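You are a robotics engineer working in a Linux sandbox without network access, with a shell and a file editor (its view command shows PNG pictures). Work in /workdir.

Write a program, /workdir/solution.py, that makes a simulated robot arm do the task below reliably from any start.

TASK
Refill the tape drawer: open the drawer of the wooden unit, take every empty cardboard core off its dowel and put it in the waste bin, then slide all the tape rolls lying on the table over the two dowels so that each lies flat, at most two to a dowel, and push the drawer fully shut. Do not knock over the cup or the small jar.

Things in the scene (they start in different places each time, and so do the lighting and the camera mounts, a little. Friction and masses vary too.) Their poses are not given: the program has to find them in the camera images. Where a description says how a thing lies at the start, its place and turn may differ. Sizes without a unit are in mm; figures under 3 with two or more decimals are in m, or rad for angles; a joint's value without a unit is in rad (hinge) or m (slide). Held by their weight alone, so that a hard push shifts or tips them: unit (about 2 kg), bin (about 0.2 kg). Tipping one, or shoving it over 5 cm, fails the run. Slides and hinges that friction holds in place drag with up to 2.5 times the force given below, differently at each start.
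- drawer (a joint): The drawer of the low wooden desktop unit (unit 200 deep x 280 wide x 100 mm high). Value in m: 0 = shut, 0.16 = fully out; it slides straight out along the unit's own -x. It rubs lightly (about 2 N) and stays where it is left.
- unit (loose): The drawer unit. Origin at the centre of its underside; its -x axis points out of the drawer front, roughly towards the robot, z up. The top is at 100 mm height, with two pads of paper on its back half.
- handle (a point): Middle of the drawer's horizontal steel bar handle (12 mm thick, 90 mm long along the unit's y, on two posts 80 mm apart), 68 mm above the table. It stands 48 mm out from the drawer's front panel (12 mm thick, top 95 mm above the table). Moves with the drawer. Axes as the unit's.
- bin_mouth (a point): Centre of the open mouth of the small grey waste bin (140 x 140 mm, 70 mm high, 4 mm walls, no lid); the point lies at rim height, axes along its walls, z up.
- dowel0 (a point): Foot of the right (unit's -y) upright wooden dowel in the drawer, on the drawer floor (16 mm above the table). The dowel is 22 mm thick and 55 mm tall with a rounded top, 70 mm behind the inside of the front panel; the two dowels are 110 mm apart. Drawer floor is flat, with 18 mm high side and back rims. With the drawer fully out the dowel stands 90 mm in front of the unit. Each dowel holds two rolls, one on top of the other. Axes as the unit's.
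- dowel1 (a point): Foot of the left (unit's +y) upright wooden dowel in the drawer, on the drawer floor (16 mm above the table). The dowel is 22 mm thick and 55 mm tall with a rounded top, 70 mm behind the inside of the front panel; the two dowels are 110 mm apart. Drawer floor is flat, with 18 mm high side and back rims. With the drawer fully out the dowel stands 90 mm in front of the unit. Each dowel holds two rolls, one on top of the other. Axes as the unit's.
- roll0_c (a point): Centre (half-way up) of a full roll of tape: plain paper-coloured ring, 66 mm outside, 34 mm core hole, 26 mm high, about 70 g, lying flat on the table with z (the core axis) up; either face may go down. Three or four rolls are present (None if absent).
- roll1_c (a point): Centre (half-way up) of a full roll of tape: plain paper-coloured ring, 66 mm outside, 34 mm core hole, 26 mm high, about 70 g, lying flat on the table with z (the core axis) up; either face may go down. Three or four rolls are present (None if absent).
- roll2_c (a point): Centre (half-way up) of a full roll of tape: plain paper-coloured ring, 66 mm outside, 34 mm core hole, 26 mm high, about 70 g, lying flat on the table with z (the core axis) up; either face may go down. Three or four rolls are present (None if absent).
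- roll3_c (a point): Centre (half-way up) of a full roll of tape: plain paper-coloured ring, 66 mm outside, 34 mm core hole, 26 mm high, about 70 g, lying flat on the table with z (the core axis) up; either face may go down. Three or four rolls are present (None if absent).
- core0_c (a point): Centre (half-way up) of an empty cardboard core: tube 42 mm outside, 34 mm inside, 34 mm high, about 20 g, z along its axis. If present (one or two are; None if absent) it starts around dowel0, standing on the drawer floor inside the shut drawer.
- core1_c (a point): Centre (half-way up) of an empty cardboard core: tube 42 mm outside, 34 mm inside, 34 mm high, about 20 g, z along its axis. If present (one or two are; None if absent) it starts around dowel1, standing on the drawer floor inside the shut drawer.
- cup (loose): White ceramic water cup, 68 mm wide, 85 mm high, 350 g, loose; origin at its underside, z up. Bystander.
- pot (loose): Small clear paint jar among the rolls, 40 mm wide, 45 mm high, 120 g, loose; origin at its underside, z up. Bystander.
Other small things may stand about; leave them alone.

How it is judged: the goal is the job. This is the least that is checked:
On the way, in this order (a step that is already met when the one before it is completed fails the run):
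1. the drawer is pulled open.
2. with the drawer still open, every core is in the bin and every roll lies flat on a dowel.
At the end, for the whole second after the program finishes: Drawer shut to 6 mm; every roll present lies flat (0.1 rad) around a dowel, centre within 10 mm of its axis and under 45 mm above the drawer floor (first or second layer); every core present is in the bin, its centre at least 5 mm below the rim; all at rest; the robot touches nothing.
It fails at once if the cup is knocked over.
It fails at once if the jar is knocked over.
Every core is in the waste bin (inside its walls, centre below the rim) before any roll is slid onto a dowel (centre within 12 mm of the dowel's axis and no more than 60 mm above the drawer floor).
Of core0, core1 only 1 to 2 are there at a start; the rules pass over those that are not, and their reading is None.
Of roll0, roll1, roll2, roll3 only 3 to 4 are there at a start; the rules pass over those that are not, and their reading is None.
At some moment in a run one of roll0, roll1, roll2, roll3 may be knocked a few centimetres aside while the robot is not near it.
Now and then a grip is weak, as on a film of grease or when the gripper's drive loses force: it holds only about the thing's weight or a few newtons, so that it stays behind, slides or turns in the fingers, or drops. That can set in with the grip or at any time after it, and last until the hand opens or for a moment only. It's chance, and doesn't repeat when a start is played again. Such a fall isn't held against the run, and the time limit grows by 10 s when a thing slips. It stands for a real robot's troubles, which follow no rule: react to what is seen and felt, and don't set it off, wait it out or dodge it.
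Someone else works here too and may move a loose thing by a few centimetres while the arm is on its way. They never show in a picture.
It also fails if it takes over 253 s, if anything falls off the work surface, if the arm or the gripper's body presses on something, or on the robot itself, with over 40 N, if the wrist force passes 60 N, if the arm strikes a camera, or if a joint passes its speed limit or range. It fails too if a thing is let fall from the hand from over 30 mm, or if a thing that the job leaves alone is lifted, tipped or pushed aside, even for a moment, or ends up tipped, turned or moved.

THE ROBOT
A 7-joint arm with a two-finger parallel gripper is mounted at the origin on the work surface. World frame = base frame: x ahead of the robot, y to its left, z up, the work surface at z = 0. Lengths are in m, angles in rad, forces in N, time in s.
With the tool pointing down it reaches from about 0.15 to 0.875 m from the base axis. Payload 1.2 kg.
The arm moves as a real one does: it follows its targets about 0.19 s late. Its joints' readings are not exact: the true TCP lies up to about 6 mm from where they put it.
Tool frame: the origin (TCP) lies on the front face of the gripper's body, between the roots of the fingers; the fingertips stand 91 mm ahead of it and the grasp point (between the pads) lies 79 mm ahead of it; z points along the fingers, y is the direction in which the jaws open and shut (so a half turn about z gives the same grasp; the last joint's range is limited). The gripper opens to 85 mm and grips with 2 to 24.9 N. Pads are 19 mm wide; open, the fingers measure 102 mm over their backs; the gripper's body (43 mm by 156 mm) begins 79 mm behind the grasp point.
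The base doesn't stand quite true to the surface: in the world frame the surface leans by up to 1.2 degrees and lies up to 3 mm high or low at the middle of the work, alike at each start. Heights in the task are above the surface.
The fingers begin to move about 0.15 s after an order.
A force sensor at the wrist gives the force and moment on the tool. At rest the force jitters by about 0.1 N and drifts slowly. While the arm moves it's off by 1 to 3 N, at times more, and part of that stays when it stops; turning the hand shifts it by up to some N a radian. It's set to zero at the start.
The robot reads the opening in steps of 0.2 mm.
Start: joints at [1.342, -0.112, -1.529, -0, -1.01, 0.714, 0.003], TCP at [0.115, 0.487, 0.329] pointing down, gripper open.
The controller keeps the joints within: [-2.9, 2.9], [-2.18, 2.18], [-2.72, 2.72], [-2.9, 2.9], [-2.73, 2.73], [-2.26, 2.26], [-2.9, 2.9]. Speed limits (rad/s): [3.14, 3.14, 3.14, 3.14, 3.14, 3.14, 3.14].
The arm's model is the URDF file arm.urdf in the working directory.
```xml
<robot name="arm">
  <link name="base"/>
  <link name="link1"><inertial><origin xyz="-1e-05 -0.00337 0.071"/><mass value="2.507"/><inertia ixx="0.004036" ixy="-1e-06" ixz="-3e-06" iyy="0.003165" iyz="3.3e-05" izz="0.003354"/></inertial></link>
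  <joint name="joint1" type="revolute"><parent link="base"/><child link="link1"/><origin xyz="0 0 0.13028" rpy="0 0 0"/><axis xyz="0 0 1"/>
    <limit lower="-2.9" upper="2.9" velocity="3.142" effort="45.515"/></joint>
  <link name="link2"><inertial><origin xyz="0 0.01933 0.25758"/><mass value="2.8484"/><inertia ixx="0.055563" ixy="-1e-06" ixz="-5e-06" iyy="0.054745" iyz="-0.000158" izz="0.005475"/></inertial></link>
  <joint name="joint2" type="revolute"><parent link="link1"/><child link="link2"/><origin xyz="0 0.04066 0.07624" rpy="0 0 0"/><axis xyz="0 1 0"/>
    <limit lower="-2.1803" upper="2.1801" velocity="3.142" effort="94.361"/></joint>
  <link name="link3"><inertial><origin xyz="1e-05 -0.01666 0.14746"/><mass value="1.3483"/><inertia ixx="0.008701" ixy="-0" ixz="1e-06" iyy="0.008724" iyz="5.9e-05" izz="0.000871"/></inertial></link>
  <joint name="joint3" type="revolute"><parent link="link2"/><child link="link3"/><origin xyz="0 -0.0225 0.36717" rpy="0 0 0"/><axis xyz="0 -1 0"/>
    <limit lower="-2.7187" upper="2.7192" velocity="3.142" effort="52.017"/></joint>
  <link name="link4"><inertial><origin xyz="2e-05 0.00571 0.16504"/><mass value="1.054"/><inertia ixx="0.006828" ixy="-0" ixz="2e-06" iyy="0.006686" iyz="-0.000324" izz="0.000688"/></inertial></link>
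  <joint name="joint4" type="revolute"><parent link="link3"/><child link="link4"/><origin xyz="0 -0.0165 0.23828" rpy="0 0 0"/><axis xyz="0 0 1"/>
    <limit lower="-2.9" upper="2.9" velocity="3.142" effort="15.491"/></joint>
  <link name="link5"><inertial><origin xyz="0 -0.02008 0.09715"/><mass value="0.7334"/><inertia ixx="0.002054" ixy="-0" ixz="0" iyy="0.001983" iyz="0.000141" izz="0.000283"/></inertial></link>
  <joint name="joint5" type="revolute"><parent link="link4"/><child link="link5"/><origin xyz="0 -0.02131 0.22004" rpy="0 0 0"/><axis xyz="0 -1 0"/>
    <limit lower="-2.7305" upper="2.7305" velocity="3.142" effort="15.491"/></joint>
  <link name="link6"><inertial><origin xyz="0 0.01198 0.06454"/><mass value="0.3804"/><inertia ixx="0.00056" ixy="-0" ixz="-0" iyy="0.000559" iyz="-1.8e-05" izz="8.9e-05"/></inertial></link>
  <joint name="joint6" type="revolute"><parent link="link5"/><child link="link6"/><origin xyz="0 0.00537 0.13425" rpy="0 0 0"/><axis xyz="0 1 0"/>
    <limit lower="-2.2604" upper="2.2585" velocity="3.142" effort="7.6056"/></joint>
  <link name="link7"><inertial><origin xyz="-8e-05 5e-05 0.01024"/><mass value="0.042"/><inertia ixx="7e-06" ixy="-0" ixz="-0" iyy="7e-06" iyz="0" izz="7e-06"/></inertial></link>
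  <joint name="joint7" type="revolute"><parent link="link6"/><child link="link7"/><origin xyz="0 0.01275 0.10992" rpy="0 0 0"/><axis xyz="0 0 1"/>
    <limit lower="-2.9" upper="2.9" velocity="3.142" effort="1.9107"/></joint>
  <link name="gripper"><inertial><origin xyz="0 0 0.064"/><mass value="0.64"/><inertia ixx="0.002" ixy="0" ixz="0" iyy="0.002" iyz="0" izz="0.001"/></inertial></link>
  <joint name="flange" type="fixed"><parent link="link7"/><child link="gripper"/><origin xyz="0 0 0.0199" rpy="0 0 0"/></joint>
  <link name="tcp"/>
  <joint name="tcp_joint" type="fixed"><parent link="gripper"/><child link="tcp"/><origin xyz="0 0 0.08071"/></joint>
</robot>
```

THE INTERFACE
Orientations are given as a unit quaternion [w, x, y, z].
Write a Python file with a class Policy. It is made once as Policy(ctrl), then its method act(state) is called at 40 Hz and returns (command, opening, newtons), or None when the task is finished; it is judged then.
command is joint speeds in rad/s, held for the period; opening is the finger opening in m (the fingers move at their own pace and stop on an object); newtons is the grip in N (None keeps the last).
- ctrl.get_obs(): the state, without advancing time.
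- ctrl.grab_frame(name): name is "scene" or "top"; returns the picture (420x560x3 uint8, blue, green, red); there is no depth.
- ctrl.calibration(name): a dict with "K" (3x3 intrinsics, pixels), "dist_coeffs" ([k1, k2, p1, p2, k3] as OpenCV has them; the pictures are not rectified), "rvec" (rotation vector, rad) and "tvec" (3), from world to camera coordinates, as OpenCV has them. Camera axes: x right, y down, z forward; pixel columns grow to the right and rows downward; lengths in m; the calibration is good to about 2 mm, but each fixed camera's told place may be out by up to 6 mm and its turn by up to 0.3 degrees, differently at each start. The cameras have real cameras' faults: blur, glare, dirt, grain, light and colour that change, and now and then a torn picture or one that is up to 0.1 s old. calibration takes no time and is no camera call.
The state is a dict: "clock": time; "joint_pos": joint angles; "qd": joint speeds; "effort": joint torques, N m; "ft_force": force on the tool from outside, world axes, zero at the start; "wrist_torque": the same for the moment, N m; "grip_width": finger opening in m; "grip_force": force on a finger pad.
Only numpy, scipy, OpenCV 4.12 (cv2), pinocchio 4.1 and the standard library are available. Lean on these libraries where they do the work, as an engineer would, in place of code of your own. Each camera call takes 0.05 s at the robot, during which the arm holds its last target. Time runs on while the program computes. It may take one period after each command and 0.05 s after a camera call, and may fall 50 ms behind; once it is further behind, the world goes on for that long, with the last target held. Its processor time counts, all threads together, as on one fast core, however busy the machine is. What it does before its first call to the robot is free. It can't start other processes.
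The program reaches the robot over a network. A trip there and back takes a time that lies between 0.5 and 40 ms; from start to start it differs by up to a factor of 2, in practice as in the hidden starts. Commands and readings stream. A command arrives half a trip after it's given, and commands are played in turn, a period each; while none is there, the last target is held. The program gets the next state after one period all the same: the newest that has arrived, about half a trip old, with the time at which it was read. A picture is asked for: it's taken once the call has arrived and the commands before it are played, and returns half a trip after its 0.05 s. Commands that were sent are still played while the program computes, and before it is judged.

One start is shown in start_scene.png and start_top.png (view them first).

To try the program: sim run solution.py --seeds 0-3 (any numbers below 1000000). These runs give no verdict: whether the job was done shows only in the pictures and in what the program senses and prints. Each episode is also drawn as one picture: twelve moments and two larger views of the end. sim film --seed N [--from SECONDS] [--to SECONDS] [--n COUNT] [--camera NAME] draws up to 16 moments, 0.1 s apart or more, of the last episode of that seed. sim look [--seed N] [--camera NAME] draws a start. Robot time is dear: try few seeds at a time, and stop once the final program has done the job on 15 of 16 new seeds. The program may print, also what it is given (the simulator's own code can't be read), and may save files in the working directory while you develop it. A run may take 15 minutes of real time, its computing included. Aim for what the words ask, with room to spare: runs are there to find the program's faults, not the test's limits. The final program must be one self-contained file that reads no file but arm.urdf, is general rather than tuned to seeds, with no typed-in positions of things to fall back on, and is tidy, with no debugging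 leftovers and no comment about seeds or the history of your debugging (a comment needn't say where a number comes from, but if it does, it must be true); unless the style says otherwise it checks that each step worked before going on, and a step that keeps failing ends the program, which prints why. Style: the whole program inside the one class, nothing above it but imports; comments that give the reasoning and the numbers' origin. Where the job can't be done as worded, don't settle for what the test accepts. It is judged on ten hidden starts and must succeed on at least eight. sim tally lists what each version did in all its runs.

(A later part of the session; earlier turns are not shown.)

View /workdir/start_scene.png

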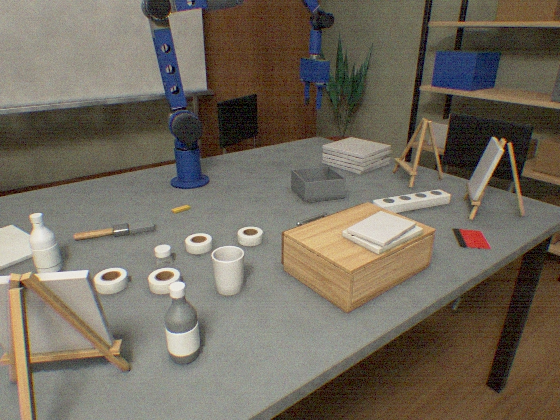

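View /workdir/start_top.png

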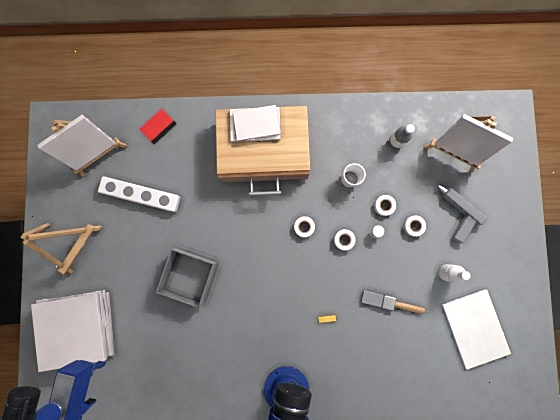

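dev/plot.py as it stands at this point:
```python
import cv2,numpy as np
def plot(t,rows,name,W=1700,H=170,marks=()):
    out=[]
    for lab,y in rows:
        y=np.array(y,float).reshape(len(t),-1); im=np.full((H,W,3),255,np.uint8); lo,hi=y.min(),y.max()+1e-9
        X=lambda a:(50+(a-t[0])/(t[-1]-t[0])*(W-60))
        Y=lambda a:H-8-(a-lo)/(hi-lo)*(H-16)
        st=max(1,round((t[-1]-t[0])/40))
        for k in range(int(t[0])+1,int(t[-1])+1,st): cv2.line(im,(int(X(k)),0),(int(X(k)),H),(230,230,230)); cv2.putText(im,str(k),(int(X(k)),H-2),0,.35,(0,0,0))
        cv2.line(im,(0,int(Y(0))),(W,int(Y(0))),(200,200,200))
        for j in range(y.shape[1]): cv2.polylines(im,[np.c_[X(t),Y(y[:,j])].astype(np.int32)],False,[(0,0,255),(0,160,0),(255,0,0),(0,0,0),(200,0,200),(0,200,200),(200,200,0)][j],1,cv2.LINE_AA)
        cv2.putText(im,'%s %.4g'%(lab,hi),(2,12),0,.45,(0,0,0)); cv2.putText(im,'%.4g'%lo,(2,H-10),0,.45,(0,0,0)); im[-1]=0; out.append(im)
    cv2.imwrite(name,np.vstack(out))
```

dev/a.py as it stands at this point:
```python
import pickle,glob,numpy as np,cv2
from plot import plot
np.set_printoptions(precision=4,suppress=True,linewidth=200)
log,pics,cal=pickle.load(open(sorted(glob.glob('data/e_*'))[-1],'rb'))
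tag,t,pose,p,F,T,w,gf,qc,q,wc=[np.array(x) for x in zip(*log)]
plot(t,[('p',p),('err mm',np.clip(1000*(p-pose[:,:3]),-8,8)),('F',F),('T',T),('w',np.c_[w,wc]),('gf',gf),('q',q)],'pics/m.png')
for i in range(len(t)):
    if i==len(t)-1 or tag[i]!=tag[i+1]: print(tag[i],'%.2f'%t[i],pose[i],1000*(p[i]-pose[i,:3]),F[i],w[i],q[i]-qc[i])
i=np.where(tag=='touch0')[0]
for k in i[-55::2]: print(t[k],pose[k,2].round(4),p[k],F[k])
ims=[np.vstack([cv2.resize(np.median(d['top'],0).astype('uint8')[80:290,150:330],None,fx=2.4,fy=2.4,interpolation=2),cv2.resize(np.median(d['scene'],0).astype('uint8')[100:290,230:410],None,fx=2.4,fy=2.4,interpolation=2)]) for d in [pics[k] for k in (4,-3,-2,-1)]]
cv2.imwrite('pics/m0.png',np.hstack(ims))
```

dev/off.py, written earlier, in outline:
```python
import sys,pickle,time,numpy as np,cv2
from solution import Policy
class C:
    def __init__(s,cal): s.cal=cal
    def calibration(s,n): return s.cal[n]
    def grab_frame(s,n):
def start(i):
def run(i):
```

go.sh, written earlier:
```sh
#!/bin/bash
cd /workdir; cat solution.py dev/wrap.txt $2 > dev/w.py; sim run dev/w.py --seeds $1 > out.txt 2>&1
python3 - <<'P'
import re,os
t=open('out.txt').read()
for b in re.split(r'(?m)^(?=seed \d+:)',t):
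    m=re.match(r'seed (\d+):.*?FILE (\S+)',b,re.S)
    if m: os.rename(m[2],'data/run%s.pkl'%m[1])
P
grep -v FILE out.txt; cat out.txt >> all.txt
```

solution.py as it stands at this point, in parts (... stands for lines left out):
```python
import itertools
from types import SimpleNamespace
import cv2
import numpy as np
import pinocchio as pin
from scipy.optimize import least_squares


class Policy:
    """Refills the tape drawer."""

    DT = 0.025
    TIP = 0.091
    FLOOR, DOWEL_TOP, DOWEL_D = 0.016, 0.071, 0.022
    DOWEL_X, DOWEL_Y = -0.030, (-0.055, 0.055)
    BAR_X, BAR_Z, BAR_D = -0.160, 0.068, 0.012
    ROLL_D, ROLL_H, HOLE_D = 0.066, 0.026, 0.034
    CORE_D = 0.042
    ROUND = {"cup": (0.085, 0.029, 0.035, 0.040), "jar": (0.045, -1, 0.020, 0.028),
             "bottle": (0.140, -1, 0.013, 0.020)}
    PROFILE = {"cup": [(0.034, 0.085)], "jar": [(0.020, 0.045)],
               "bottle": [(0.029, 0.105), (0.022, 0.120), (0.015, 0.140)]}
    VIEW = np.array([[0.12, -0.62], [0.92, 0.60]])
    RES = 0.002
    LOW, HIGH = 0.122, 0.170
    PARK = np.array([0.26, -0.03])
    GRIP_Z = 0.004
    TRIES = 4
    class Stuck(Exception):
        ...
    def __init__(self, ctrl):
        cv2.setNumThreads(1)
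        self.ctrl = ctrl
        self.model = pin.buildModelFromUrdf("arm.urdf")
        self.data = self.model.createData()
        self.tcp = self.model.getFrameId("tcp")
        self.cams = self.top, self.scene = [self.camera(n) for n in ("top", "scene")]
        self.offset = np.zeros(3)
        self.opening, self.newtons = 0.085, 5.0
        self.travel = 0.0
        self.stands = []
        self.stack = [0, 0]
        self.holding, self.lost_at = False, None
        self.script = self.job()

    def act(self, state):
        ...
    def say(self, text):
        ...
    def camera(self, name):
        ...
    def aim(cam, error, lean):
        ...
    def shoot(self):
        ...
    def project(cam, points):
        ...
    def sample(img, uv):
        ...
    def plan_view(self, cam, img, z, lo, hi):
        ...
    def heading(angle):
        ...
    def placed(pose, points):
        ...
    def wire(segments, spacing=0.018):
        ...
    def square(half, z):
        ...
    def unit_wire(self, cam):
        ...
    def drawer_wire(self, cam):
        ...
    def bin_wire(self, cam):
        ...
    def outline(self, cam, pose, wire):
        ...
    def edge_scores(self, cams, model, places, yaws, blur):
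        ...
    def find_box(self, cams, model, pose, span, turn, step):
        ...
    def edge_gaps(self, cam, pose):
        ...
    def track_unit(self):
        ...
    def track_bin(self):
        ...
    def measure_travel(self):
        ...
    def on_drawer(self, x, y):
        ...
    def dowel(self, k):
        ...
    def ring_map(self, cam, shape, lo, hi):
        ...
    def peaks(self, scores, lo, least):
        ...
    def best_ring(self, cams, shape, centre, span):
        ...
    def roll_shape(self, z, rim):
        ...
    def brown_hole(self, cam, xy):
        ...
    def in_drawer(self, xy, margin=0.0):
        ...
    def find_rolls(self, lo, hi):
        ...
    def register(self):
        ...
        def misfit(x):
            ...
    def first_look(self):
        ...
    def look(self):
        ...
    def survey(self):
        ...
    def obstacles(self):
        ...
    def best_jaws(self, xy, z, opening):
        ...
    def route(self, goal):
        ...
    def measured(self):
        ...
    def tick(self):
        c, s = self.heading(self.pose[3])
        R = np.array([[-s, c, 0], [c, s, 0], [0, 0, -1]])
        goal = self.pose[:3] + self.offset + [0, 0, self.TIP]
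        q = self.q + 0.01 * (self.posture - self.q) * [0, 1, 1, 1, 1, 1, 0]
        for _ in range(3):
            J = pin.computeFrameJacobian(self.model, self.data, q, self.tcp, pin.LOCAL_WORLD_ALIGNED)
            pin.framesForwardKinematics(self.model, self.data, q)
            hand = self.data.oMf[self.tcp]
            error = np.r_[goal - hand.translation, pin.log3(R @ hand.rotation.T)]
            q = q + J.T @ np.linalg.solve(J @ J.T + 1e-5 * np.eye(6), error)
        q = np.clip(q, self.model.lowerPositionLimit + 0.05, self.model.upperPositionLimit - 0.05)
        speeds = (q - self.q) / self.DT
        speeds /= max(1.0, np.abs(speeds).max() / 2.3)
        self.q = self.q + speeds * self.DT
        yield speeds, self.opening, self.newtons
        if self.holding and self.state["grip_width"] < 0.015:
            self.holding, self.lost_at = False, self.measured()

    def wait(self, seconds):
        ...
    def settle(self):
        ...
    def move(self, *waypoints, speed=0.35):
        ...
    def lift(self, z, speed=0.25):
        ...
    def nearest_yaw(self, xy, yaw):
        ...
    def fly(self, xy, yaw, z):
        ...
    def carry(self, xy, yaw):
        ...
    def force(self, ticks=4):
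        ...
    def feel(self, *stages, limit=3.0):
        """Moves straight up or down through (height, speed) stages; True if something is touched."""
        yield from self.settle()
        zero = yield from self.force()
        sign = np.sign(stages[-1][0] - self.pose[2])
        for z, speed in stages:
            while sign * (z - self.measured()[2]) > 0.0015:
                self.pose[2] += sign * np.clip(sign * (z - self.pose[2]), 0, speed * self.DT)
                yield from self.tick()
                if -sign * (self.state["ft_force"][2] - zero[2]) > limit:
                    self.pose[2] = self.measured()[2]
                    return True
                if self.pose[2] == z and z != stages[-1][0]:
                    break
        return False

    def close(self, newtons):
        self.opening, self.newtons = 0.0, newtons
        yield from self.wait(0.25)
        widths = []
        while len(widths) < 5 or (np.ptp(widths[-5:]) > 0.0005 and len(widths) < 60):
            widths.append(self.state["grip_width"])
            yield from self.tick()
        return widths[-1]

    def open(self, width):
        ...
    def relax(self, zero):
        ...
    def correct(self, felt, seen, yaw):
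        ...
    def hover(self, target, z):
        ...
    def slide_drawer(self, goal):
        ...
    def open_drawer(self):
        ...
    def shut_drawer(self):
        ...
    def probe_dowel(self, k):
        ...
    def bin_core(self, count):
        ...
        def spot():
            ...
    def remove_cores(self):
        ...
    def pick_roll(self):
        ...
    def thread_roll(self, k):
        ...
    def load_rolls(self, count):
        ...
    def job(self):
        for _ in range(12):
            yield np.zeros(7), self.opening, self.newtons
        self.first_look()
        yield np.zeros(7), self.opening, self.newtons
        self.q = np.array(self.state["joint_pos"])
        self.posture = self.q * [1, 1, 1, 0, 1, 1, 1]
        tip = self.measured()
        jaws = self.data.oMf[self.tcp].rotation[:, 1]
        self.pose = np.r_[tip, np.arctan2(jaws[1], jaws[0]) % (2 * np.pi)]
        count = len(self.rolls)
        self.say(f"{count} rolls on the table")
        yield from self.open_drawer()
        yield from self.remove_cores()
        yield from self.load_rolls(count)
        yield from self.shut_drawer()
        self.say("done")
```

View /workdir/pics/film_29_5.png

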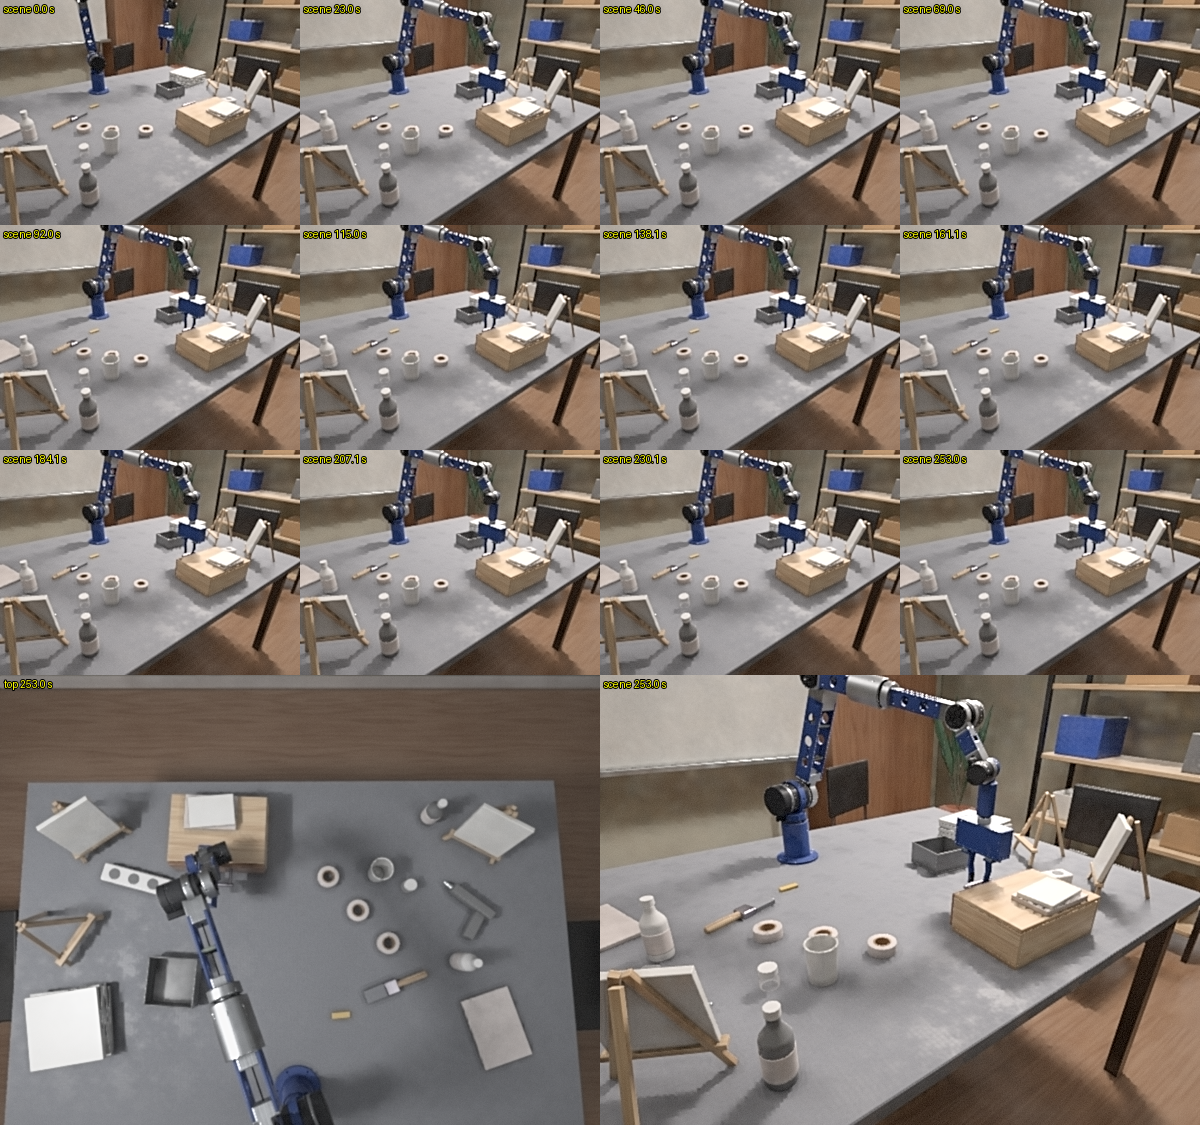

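```bash
cd /workdir; python3 - <<'E'
s=open('solution.py').read()
a=s.index("        for z, speed in stages:"); b=s.index("    def close(")
s=s[:a]+'''        ends = np.array([self.pose[2]] + [z for z, _ in stages])
        times = np.r_[0, np.cumsum(np.maximum(sign * np.diff(ends), 0) / [speed for _, speed in stages])]
        ends = sign * np.maximum.accumulate(sign * ends)
        for t in np.arange(self.DT, times[-1] + 0.3, self.DT):
            self.pose[2] = np.interp(t, times, ends)
            yield from self.tick()
            if -sign * (self.state["ft_force"][2] - zero[2]) > limit:
                self.pose[2] = self.measured()[2]
                return True
        return False

'''+s[b:]
s=s.replace('''        ends = np.array([self.pose[2]] + [z for z, _ in stages])
        times = np.r_[0, np.cumsum(np.maximum(sign * np.diff(ends), 0) / [speed for _, speed in stages])]
        ends = sign * np.maximum.accumulate(sign * ends)
''','''        ends = sign * np.maximum.accumulate(sign * np.array([self.pose[2]] + [z for z, _ in stages]))
        times = np.r_[0, np.cumsum(np.abs(np.diff(ends)) / [speed for _, speed in stages])]
''')
s=s.replace('''        for _ in range(12):
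            yield np.zeros(7), self.opening, self.newtons
        self.first_look()
        yield np.zeros(7), self.opening, self.newtons
        self.q = np.array(self.state["joint_pos"])
        self.posture = self.q * [1, 1, 1, 0, 1, 1, 1]
        tip = self.measured()
        jaws = self.data.oMf[self.tcp].rotation[:, 1]
        self.pose = np.r_[tip, np.arctan2(jaws[1], jaws[0]) % (2 * np.pi)]
''','''        self.first_look()
''')
s=s.replace('''        self.offset = np.zeros(3)
''','''        self.q = self.START.copy()
        pin.framesForwardKinematics(self.model, self.data, self.q)
        hand = self.data.oMf[self.tcp]
        self.pose = np.r_[hand.act(np.array([0, 0, self.TIP])), self.q[0] + np.pi / 2 - self.q[6]]
        self.offset = np.zeros(3)
''').replace("self.posture","self.START").replace("    TIP = 0.091\n","    TIP = 0.091\n    START = np.array([1.342, -0.112, -1.529, 0.0, -1.01, 0.714, 0.003])\n")
open('solution.py','w').write(s)
s=open('dev/wrap.txt').read()
s=s.replace("        if hasattr(s,'pose')","        if st['clock']>245 or (len(s.log)>400 and np.ptp([l[1] for l in s.log[-300::20]],axis=0).max()<1e-4): r=None; print('STALL')\n        if hasattr(s,'pose')")
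open('dev/wrap.txt','w').write(s)
E
time dev/go.sh 4-5
```

```text
seed 4: stopped at 102.60 s: the program stopped with an error, or used up its computing time (102.6 s, 0.97 s of it while the program computed)
  peaks (forces smoothed over 0.04 s; joint_speed as a share of its limit): {'wrist_N': 10.84, 'joint_speed': 0.52}
  printed:
    Traceback (most recent call last):
      File "/workdir/dev/w.py", line 765, in act
    OSError: [Errno 27] File too large
    [  0.0 s] 3 rolls on the table
    [ 13.9 s] drawer is 111 mm open
    [ 24.9 s] drawer is 158 mm open
    [ 24.9 s]   offset [ 6.4 -0.6  0. ]
    [ 30.4 s]   offset [ 6.4 -0.1  0. ]
    [ 30.4 s] dowel 0 is bare
    [ 42.5 s] core from dowel 1 is in the bin
    [ 47.8 s] roll [ 0.5056 -0.1647] yaw 1.26 room 0.062 moved False seen [array([ 0.5057, -0.1648]), array([ 0.3735, -0.2601]), array([ 0.5909, -0.2413])]
    [ 49.8 s] touch True [ 0.5055 -0.1645  0.003 ]
    [ 57.5 s] try 0 0 z 0.0160 seat 0.020 F [0.2001 0.4023 3.5535]
    [ 57.8 s] roll is on dowel 1
    [ 62.8 s] roll [ 0.3734 -0.2599] yaw 1.33 room 0.058 moved False seen [array([ 0.3735, -0.2601])]
    [ 64.7 s] touch True [ 0.3734 -0.2599  0.0041]
    [ 72.3 s] try 0 0 z 0.0173 seat 0.020 F [-0.5089  0.5184  4.5391]
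    [ 72.6 s] roll is on dowel 0
    [ 77.7 s] roll [ 0.5908 -0.2415] yaw 1.47 room 0.058 moved False seen [array([ 0.5909, -0.2413])]
    [ 79.6 s] touch True [ 0.5909 -0.2414  0.004 ]
    [ 87.3 s] try 0 0 z 0.0408 seat 0.046 F [-0.7468  0.5116  4.9311]
    [ 87.6 s] roll is on dowel 1
    [102.6 s] drawer is 0.2 mm from shut
    [102.6 s] done
seed 5: ran (39.24 s, 1.15 s of it while the program computed)
  peaks (forces smoothed over 0.04 s; joint_speed as a share of its limit): {'wrist_N': 22.05, 'joint_speed': 0.32}
  printed:
    [  0.0 s] 3 rolls on the table
    [ 14.0 s] drawer is 151 mm open
    [ 21.9 s] drawer is 151 mm open
    [ 29.9 s] drawer is 151 mm open
    [ 37.9 s] drawer is 151 mm open
    [ 37.9 s] giving up: the drawer does not open
seed 4 drawn, picture: /workdir/pics/film_31_4.png
seed 5 drawn, picture: /workdir/pics/film_31_5.png
2 run

real	4m17.482s
user	0m0.061s
sys	0m0.031s
```

View /workdir/pics/film_31_4.png

View /workdir/pics/film_31_5.png

```bash
cd /workdir; ls -la data | grep r; cat > dev/a.py <<'E'
import pickle,sys,numpy as np,cv2
from plot import plot
log,shots,cal=pickle.load(open('data/run%s.pkl'%sys.argv[1],'rb'))
t0,t1=map(float,sys.argv[2:4]) if len(sys.argv)>2 else (0,999)
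t,pose,p,F,T,w,gf,q,wc=[np.array(x) for x in zip(*[l for l in log if t0<=l[0]<=t1])]
plot(t,[('p',p),('z',np.c_[p[:,2],pose[:,2]]),('err mm',np.clip(1000*(p-pose[:,:3]),-8,8)),('F',F),('T',T),('w',np.c_[w,wc]),('gf',gf)],'pics/m.png',H=140)
E
python3 dev/a.py 5
```

View /workdir/pics/m.png

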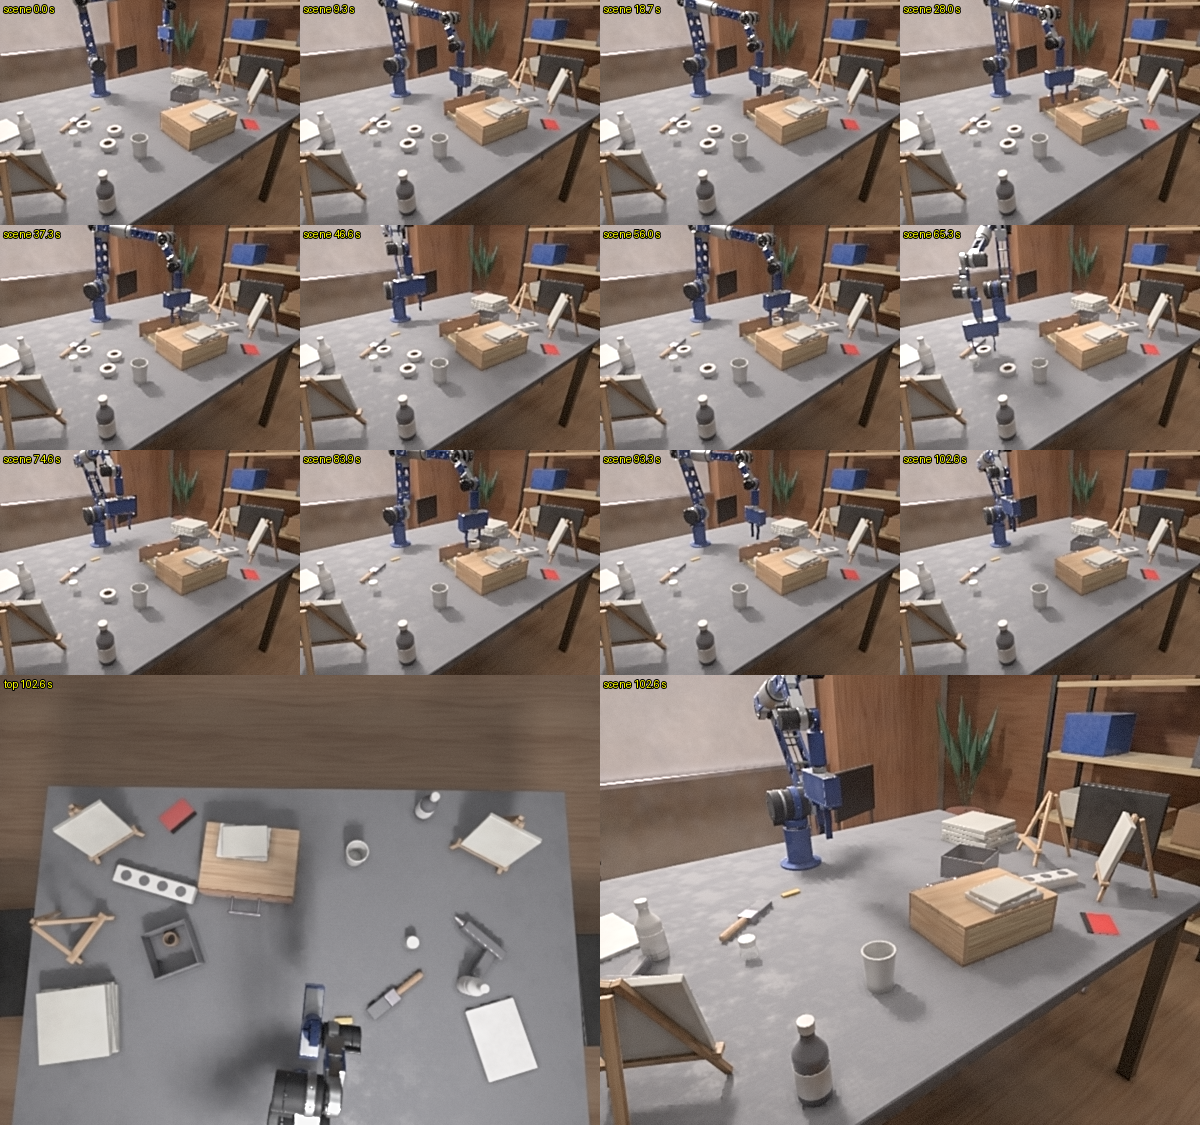

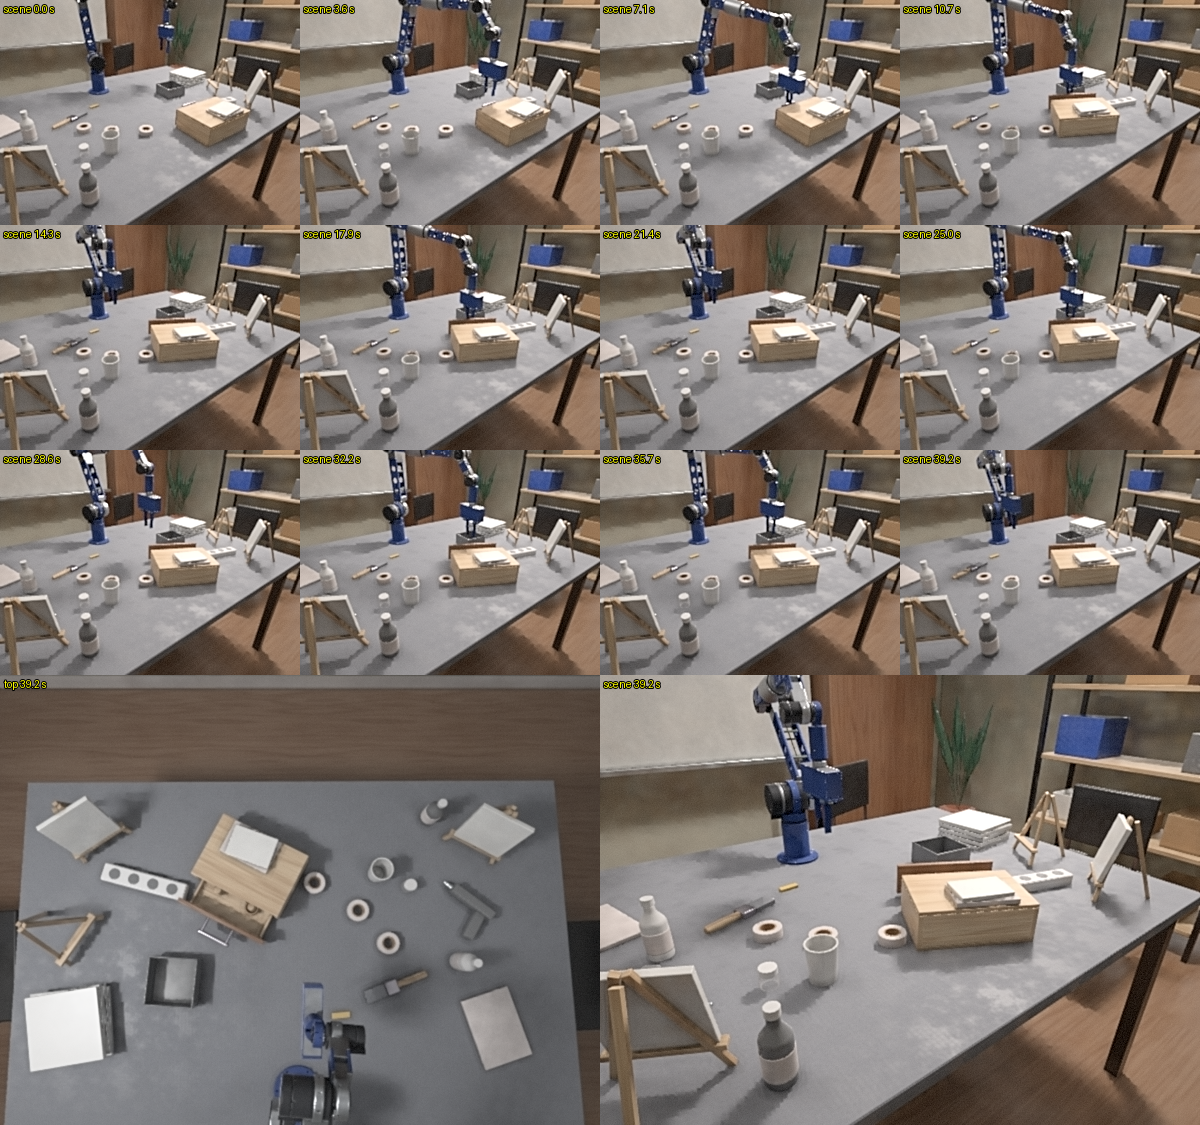

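```text
drwxr-xr-x 2 agent agent     4096 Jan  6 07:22 .
drwxr-xr-x 5 agent agent     4096 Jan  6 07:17 ..
-rw-r--r-- 1 agent agent 43097496 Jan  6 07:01 e_1799218882105.pkl
-rw-r--r-- 1 agent agent 67108864 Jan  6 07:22 r_1799220164307895.pkl
-rw-r--r-- 1 agent agent 38585990 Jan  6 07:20 run5.pkl
-rw-r--r-- 1 agent agent  4235190 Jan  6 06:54 s00.pkl
-rw-r--r-- 1 agent agent  4235190 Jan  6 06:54 s01.pkl
-rw-r--r-- 1 agent agent  4235190 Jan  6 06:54 s02.pkl
-rw-r--r-- 1 agent agent  4235190 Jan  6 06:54 s03.pkl
-rw-r--r-- 1 agent agent  4235190 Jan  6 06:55 s04.pkl
-rw-r--r-- 1 agent agent  4235190 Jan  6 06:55 s05.pkl
-rw-r--r-- 1 agent agent  4235190 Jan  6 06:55 s06.pkl
-rw-r--r-- 1 agent agent  4235190 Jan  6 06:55 s07.pkl
-rw-r--r-- 1 agent agent  4235190 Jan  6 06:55 s08.pkl
-rw-r--r-- 1 agent agent  4235190 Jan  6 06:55 s09.pkl
-rw-r--r-- 1 agent agent  4235190 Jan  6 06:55 s10.pkl
-rw-r--r-- 1 agent agent  4235190 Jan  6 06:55 s11.pkl
-rw-r--r-- 1 agent agent  4235190 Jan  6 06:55 s12.pkl
-rw-r--r-- 1 agent agent  4235190 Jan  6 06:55 s13.pkl
-rw-r--r-- 1 agent agent  4235190 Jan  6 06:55 s14.pkl
-rw-r--r-- 1 agent agent  4235190 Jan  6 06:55 s15.pkl
-rw-r--r-- 1 agent agent  4235190 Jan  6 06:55 s16.pkl
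-rw-r--r-- 1 agent agent  4235190 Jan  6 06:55 s17.pkl
-rw-r--r-- 1 agent agent  4235190 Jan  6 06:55 s18.pkl
-rw-r--r-- 1 agent agent  4235190 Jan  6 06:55 s19.pkl
-rw-r--r-- 1 agent agent  4235190 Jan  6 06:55 s20.pkl
-rw-r--r-- 1 agent agent  4235190 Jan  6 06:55 s21.pkl
-rw-r--r-- 1 agent agent  4235190 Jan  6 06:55 s22.pkl
-rw-r--r-- 1 agent agent  4235190 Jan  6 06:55 s23.pkl
```

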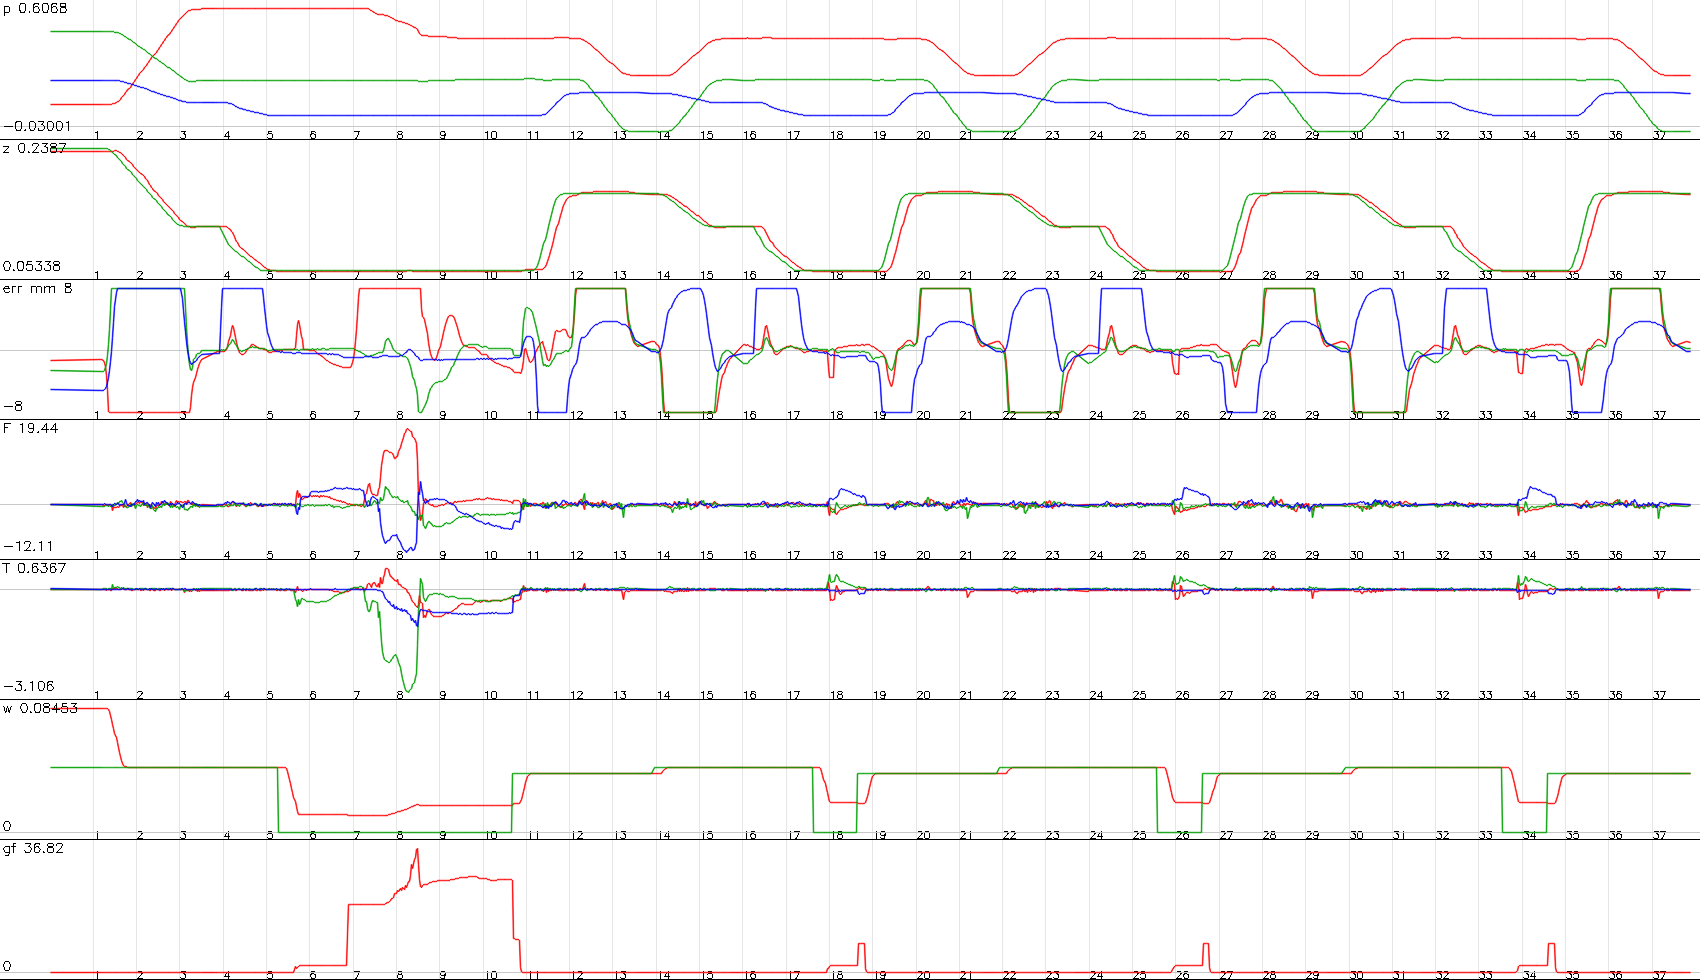

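```bash
cd /workdir; python3 - <<'E'
import pickle,glob
u=pickle._Unpickler(open(glob.glob('data/r_*')[0],'rb'))
try: u.load()
except Exception as e: print(e)
st=[x for s in u.metastack+[u.stack] for x in s]
log=st[0]; shots=[x for x in st if isinstance(x,dict) and 'frames' in x]
d=pickle.load(open('data/s04.pkl','rb'))
print(len(log),len(shots))
pickle.dump((log,shots,{n:d[n+'_cal'] for n in ('top','scene')}),open('data/run4.pkl','wb'))
for s in shots: print(s['st']['clock'],s['unit'])
E
rm data/r_*; python3 dev/a.py 4 4 44; mkdir -p looks; time (for s in $(seq 100 199); do f=$(sim look --seed $s --camera top | awk '{print $2}'); mv $f looks/$s.png; done)
```

View /workdir/pics/m.png

```text

3820 15
0.0 None
3.475 [ 0.73192249  0.15218022 -0.08416794]
13.5333 [ 0.73186178  0.15223671 -0.08424778]
15.4667 [ 0.68456579  0.1551741  -0.08649203]
24.525 [ 0.68487921  0.15510049 -0.08655713]
27.075 [ 0.68438174  0.15526586 -0.08605776]
32.5583 [ 0.68466635  0.15518964 -0.08593446]
39.4167 [ 0.68463667  0.15511705 -0.08566723]
45.525 [ 0.68455996  0.15517485 -0.08569883]
47.4583 [ 0.68452393  0.15531705 -0.08633736]
54.4167 [ 0.68455107  0.15530119 -0.0856319 ]
60.525 [ 0.6847118   0.15513852 -0.08652643]
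62.4417 [ 0.68447191  0.15534672 -0.08619248]
69.1917 [ 0.68449028  0.15535131 -0.08559849]
75.075 [ 0.68469193  0.15516628 -0.08551764]

real	6m23.117s
user	0m4.224s
sys	0m1.146s
```

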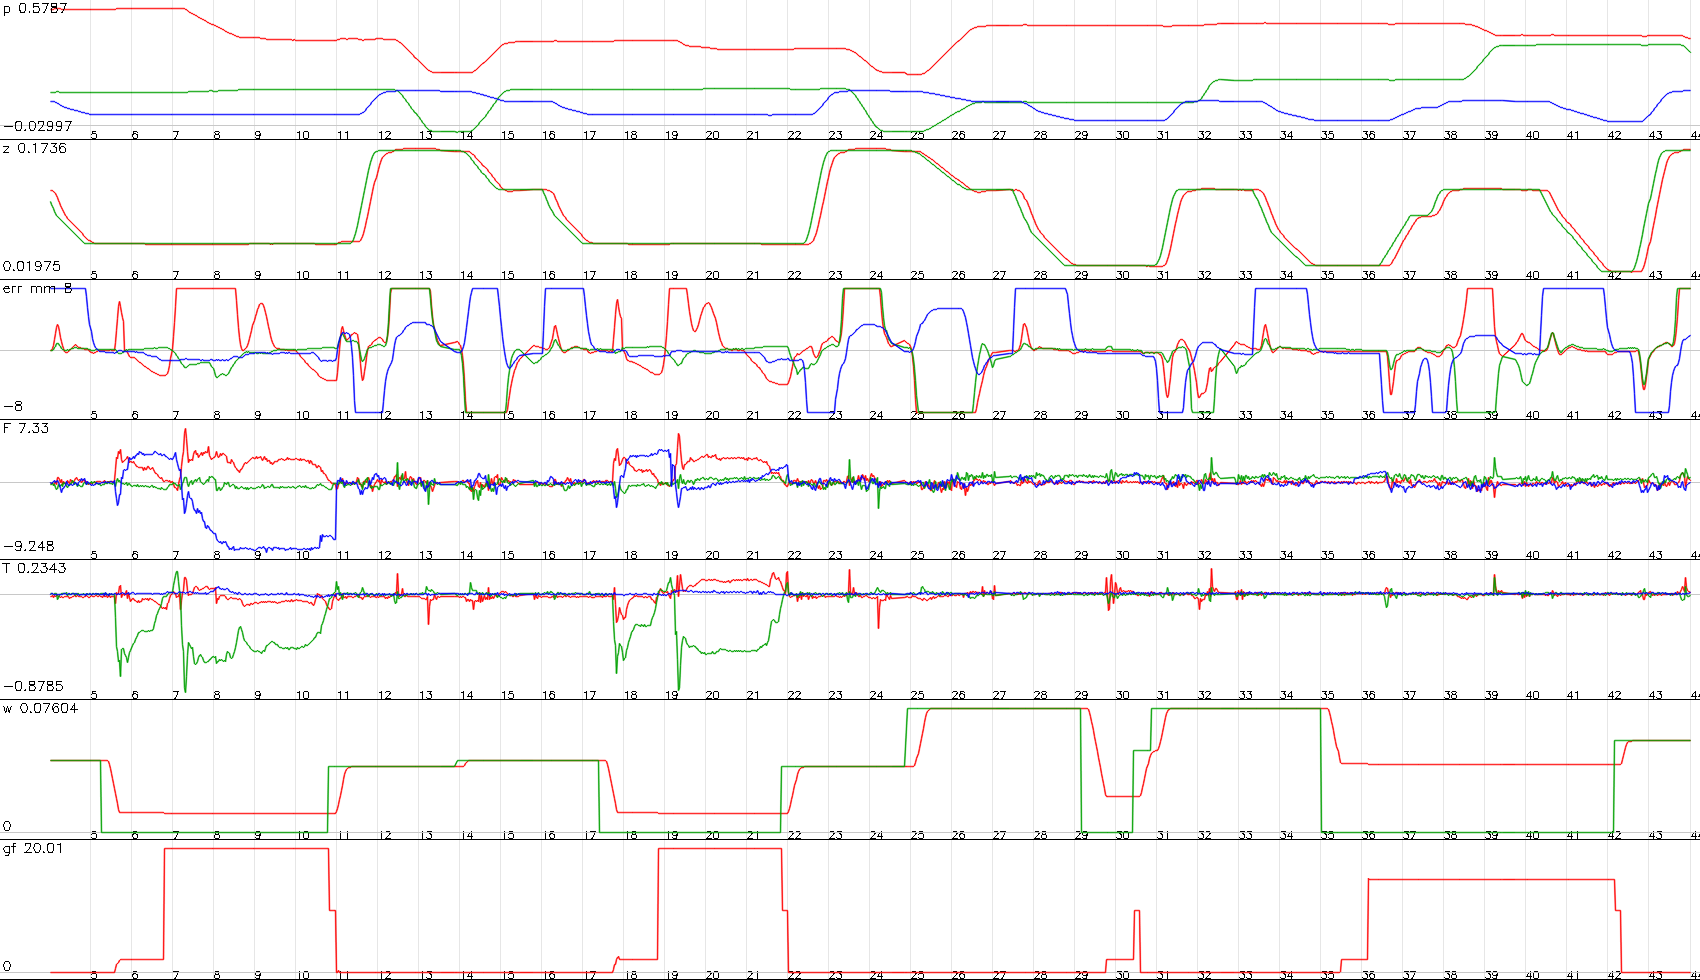

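```bash
cd /workdir; cat > dev/st.py <<'E'
from off import *
import glob
from plot import plot
d=pickle.load(open('data/s04.pkl','rb'))
def strip(L,W,z):
    c=[(-W/2,-L/2,z),(W/2,-L/2,z),(W/2,L/2,z),(-W/2,L/2,z)]
    return lambda cam: Policy.wire(list(zip(c,c[1:]+c[:1])),.012)
p=start(4); best=[]
for z in (.02,.025,.03,.035,.04):
  for L in (.24,.245,.25,.255,.26):
    for W in (.05,.055,.06,.065):
      q,s=p.find_box(p.cams,strip(L,W,z),np.array([.6,.46,.25]),.02,.1,.005); best.append((s,z,L,W,q))
best.sort(key=lambda b:-b[0]); print(*best[:5],sep='\n'); _,z,L,W,_=best[0]
ims=[]
for f in sorted(glob.glob('looks/*.png')):
    im=cv2.imread(f); c=C({n:d[n+'_cal'] for n in ('top','scene')}); c.frames=[(n,im) for n in ('top','scene') for _ in range(3)]
    p=Policy(c); p.state=d['st']; p.shoot()
    p.unit,s=p.find_box([p.top],p.unit_wire,np.array([.7,.1,0]),(.15,.2),.24,.01)
    b,sb=p.find_box([p.top],p.bin_wire,np.array([.38,.38,0]),.15,.78,.008)
    st,ss=p.find_box([p.top],strip(L,W,z),np.array([.6,.46,.25]),.1,.3,.008)
    rolls=[xy for xy,_ in p.peaks(p.ring_map(p.top,p.roll_shape(0,.038),*p.VIEW),p.VIEW[0],.68)]
    lo=np.array([.3,-.45]); jar=next(p.peaks(p.ring_map(p.top,p.ROUND['jar'],lo,np.array([.75,.05])),lo,-1))[0]
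    def ov(pts,r):
        q=p.placed([0,0,-p.unit[2]],np.c_[np.array(pts)[:,:2]-p.unit[:2],np.zeros(len(pts))])
        k=(q[:,0]-r<-.1)&(q[:,0]+r>-.27)
        return (round((.138-(abs(q[k,1])-r)).max()*1e3),round((q[k&(abs(q[:,1])-r<.14),0]+r+.27).max(initial=0)*1e3)) if k.any() else (-99,0)
    o=dict(strip=ov(p.placed(st,strip(L,W,z)(0)[0]),0),bin=ov(p.placed(b,p.wire(p.square(.07,0),.005)[0]),0),roll=ov(rolls,.033) if rolls else (-99,0),jar=ov([jar],.02))
    bad={k:v for k,v in o.items() if v[0]>-4}
    if bad: print(f,bad,p.unit,st,'%.2f %.2f %.2f'%(s,sb,ss))
    if bad.keys()-{'roll'}: cv2.putText(im,f[6:9],(100,100),0,.7,(0,0,255),2); ims.append(im[70:320,70:420])
ims+=[ims[0]*0]*(-len(ims)%5)
cv2.imwrite('pics/m.png',np.vstack([np.hstack(ims[i:i+5]) for i in range(0,len(ims),5)]))
E
python3 dev/st.py
```

View /workdir/pics/m.png

```text
(np.float64(0.32228387892246246), 0.02, 0.25, 0.05, array([0.6  , 0.443, 0.11 ]))
(np.float64(0.32194916903972626), 0.02, 0.24, 0.05, array([0.602, 0.438, 0.11 ]))
(np.float64(0.32152269780635834), 0.02, 0.255, 0.05, array([0.6  , 0.443, 0.11 ]))
(np.float64(0.3139381408691406), 0.02, 0.245, 0.05, array([0.6  , 0.448, 0.11 ]))
(np.float64(0.3111387863755226), 0.02, 0.24, 0.065, array([0.61, 0.45, 0.11]))
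looks/100.png {'roll': (22, 73)} [ 0.8    0.118 -0.064] [ 0.614  0.485 -0.114] 0.91 0.58 0.49
looks/101.png {'strip': (87, 165)} [0.8   0.178 0.016] [ 0.69   0.354 -0.114] 0.77 0.73 0.43
looks/103.png {'roll': (157, 54)} [0.772 0.056 0.096] [ 0.642  0.481 -0.114] 0.85 0.80 0.50
looks/105.png {'roll': (2, 88)} [0.762 0.078 0.   ] [ 0.569  0.452 -0.006] 0.84 0.73 0.44
looks/107.png {'roll': (34, 25)} [0.734 0.104 0.064] [ 0.635  0.477 -0.114] 0.96 0.74 0.49
looks/114.png {'roll': (41, 47)} [0.744 0.086 0.032] [ 0.641  0.475 -0.114] 0.75 0.73 0.43
looks/115.png {'roll': (28, 84)} [0.78  0.092 0.096] [ 0.61   0.485 -0.006] 0.65 0.46 0.34
looks/118.png {'roll': (-1, 101)} [ 0.71   0.106 -0.016] [ 0.625  0.452 -0.114] 0.90 0.79 0.44
looks/123.png {'roll': (126, 106)} [ 0.75   0.016 -0.048] [ 0.633  0.543 -0.114] 0.92 0.70 0.43
looks/127.png {'roll': (12, 91)} [0.692 0.128 0.08 ] [ 0.612  0.495 -0.114] 0.97 0.75 0.45
looks/128.png {'roll': (91, 85)} [0.752 0.072 0.   ] [ 0.644  0.475 -0.114] 0.95 0.59 0.50
looks/130.png {'roll': (117, 98)} [ 0.68   0.06  -0.032] [0.706 0.552 0.598] 0.94 0.77 0.38
looks/132.png {'roll': (5, 61)} [0.762 0.1   0.112] [ 0.521  0.443 -0.114] 0.93 0.78 0.39
looks/134.png {'roll': (22, 81)} [0.704 0.066 0.08 ] [0.59  0.487 0.026] 0.85 0.52 0.28
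looks/142.png {'roll': (31, 124)} [0.744 0.062 0.112] [ 0.631  0.473 -0.114] 0.72 0.74 0.50
looks/143.png {'roll': (79, 42)} [0.778 0.094 0.064] [ 0.627  0.485 -0.114] 0.66 0.62 0.51
looks/145.png {'roll': (45, 86)} [ 0.668  0.09  -0.032] [ 0.598  0.46  -0.114] 0.93 0.69 0.52
looks/157.png {'strip': (81, 164)} [ 0.762  0.202 -0.064] [ 0.664  0.391 -0.082] 0.90 0.65 0.42
looks/160.png {'roll': (-2, 0)} [0.688 0.144 0.016] [ 0.611  0.481 -0.034] 0.85 0.60 0.33
looks/162.png {'strip': (28, 169)} [0.698 0.132 0.048] [ 0.569  0.362 -0.034] 0.90 0.63 0.35
looks/164.png {'roll': (73, 44)} [ 0.762  0.038 -0.064] [ 0.639  0.451 -0.114] 0.94 0.65 0.50
looks/168.png {'roll': (16, 129)} [0.686 0.064 0.064] [ 0.612  0.481 -0.114] 0.93 0.73 0.45
looks/169.png {'strip': (57, 161)} [0.678 0.17  0.048] [ 0.596  0.368 -0.114] 0.96 0.76 0.47
looks/173.png {'strip': (23, 140)} [0.764 0.118 0.   ] [0.606 0.358 0.026] 0.96 0.74 0.40
looks/175.png {'roll': (9, 126)} [ 0.694  0.08  -0.048] [ 0.629  0.466 -0.114] 0.96 0.78 0.53
looks/178.png {'strip': (81, 141)} [0.75  0.182 0.064] [ 0.594  0.356 -0.114] 0.94 0.77 0.47
looks/179.png {'roll': (-1, 55)} [ 0.778  0.162 -0.08 ] [0.652 0.485 0.026] 0.96 0.66 0.31
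looks/183.png {'strip': (87, 170)} [ 0.772  0.224 -0.064] [ 0.662  0.408 -0.098] 0.95 0.72 0.44
looks/185.png {'roll': (57, 121)} [ 0.732  0.074 -0.016] [ 0.635  0.479 -0.114] 0.83 0.70 0.48
looks/186.png {'strip': (85, 161)} [0.778 0.184 0.032] [0.636 0.358 0.058] 0.93 0.70 0.37
looks/190.png {'roll': (65, 16)} [0.778 0.052 0.032] [ 0.617  0.493 -0.114] 0.91 0.67 0.49
looks/192.png {'strip': (8, 122)} [ 0.668  0.096 -0.08 ] [0.502 0.366 0.086] 0.91 0.72 0.33
looks/197.png {'roll': (57, 68)} [0.74  0.086 0.032] [ 0.625  0.46  -0.114] 0.96 0.75 0.49
looks/199.png {'roll': (1, 67)} [ 0.694  0.112 -0.08 ] [ 0.685  0.466 -0.022] 0.85 0.78 0.34
```

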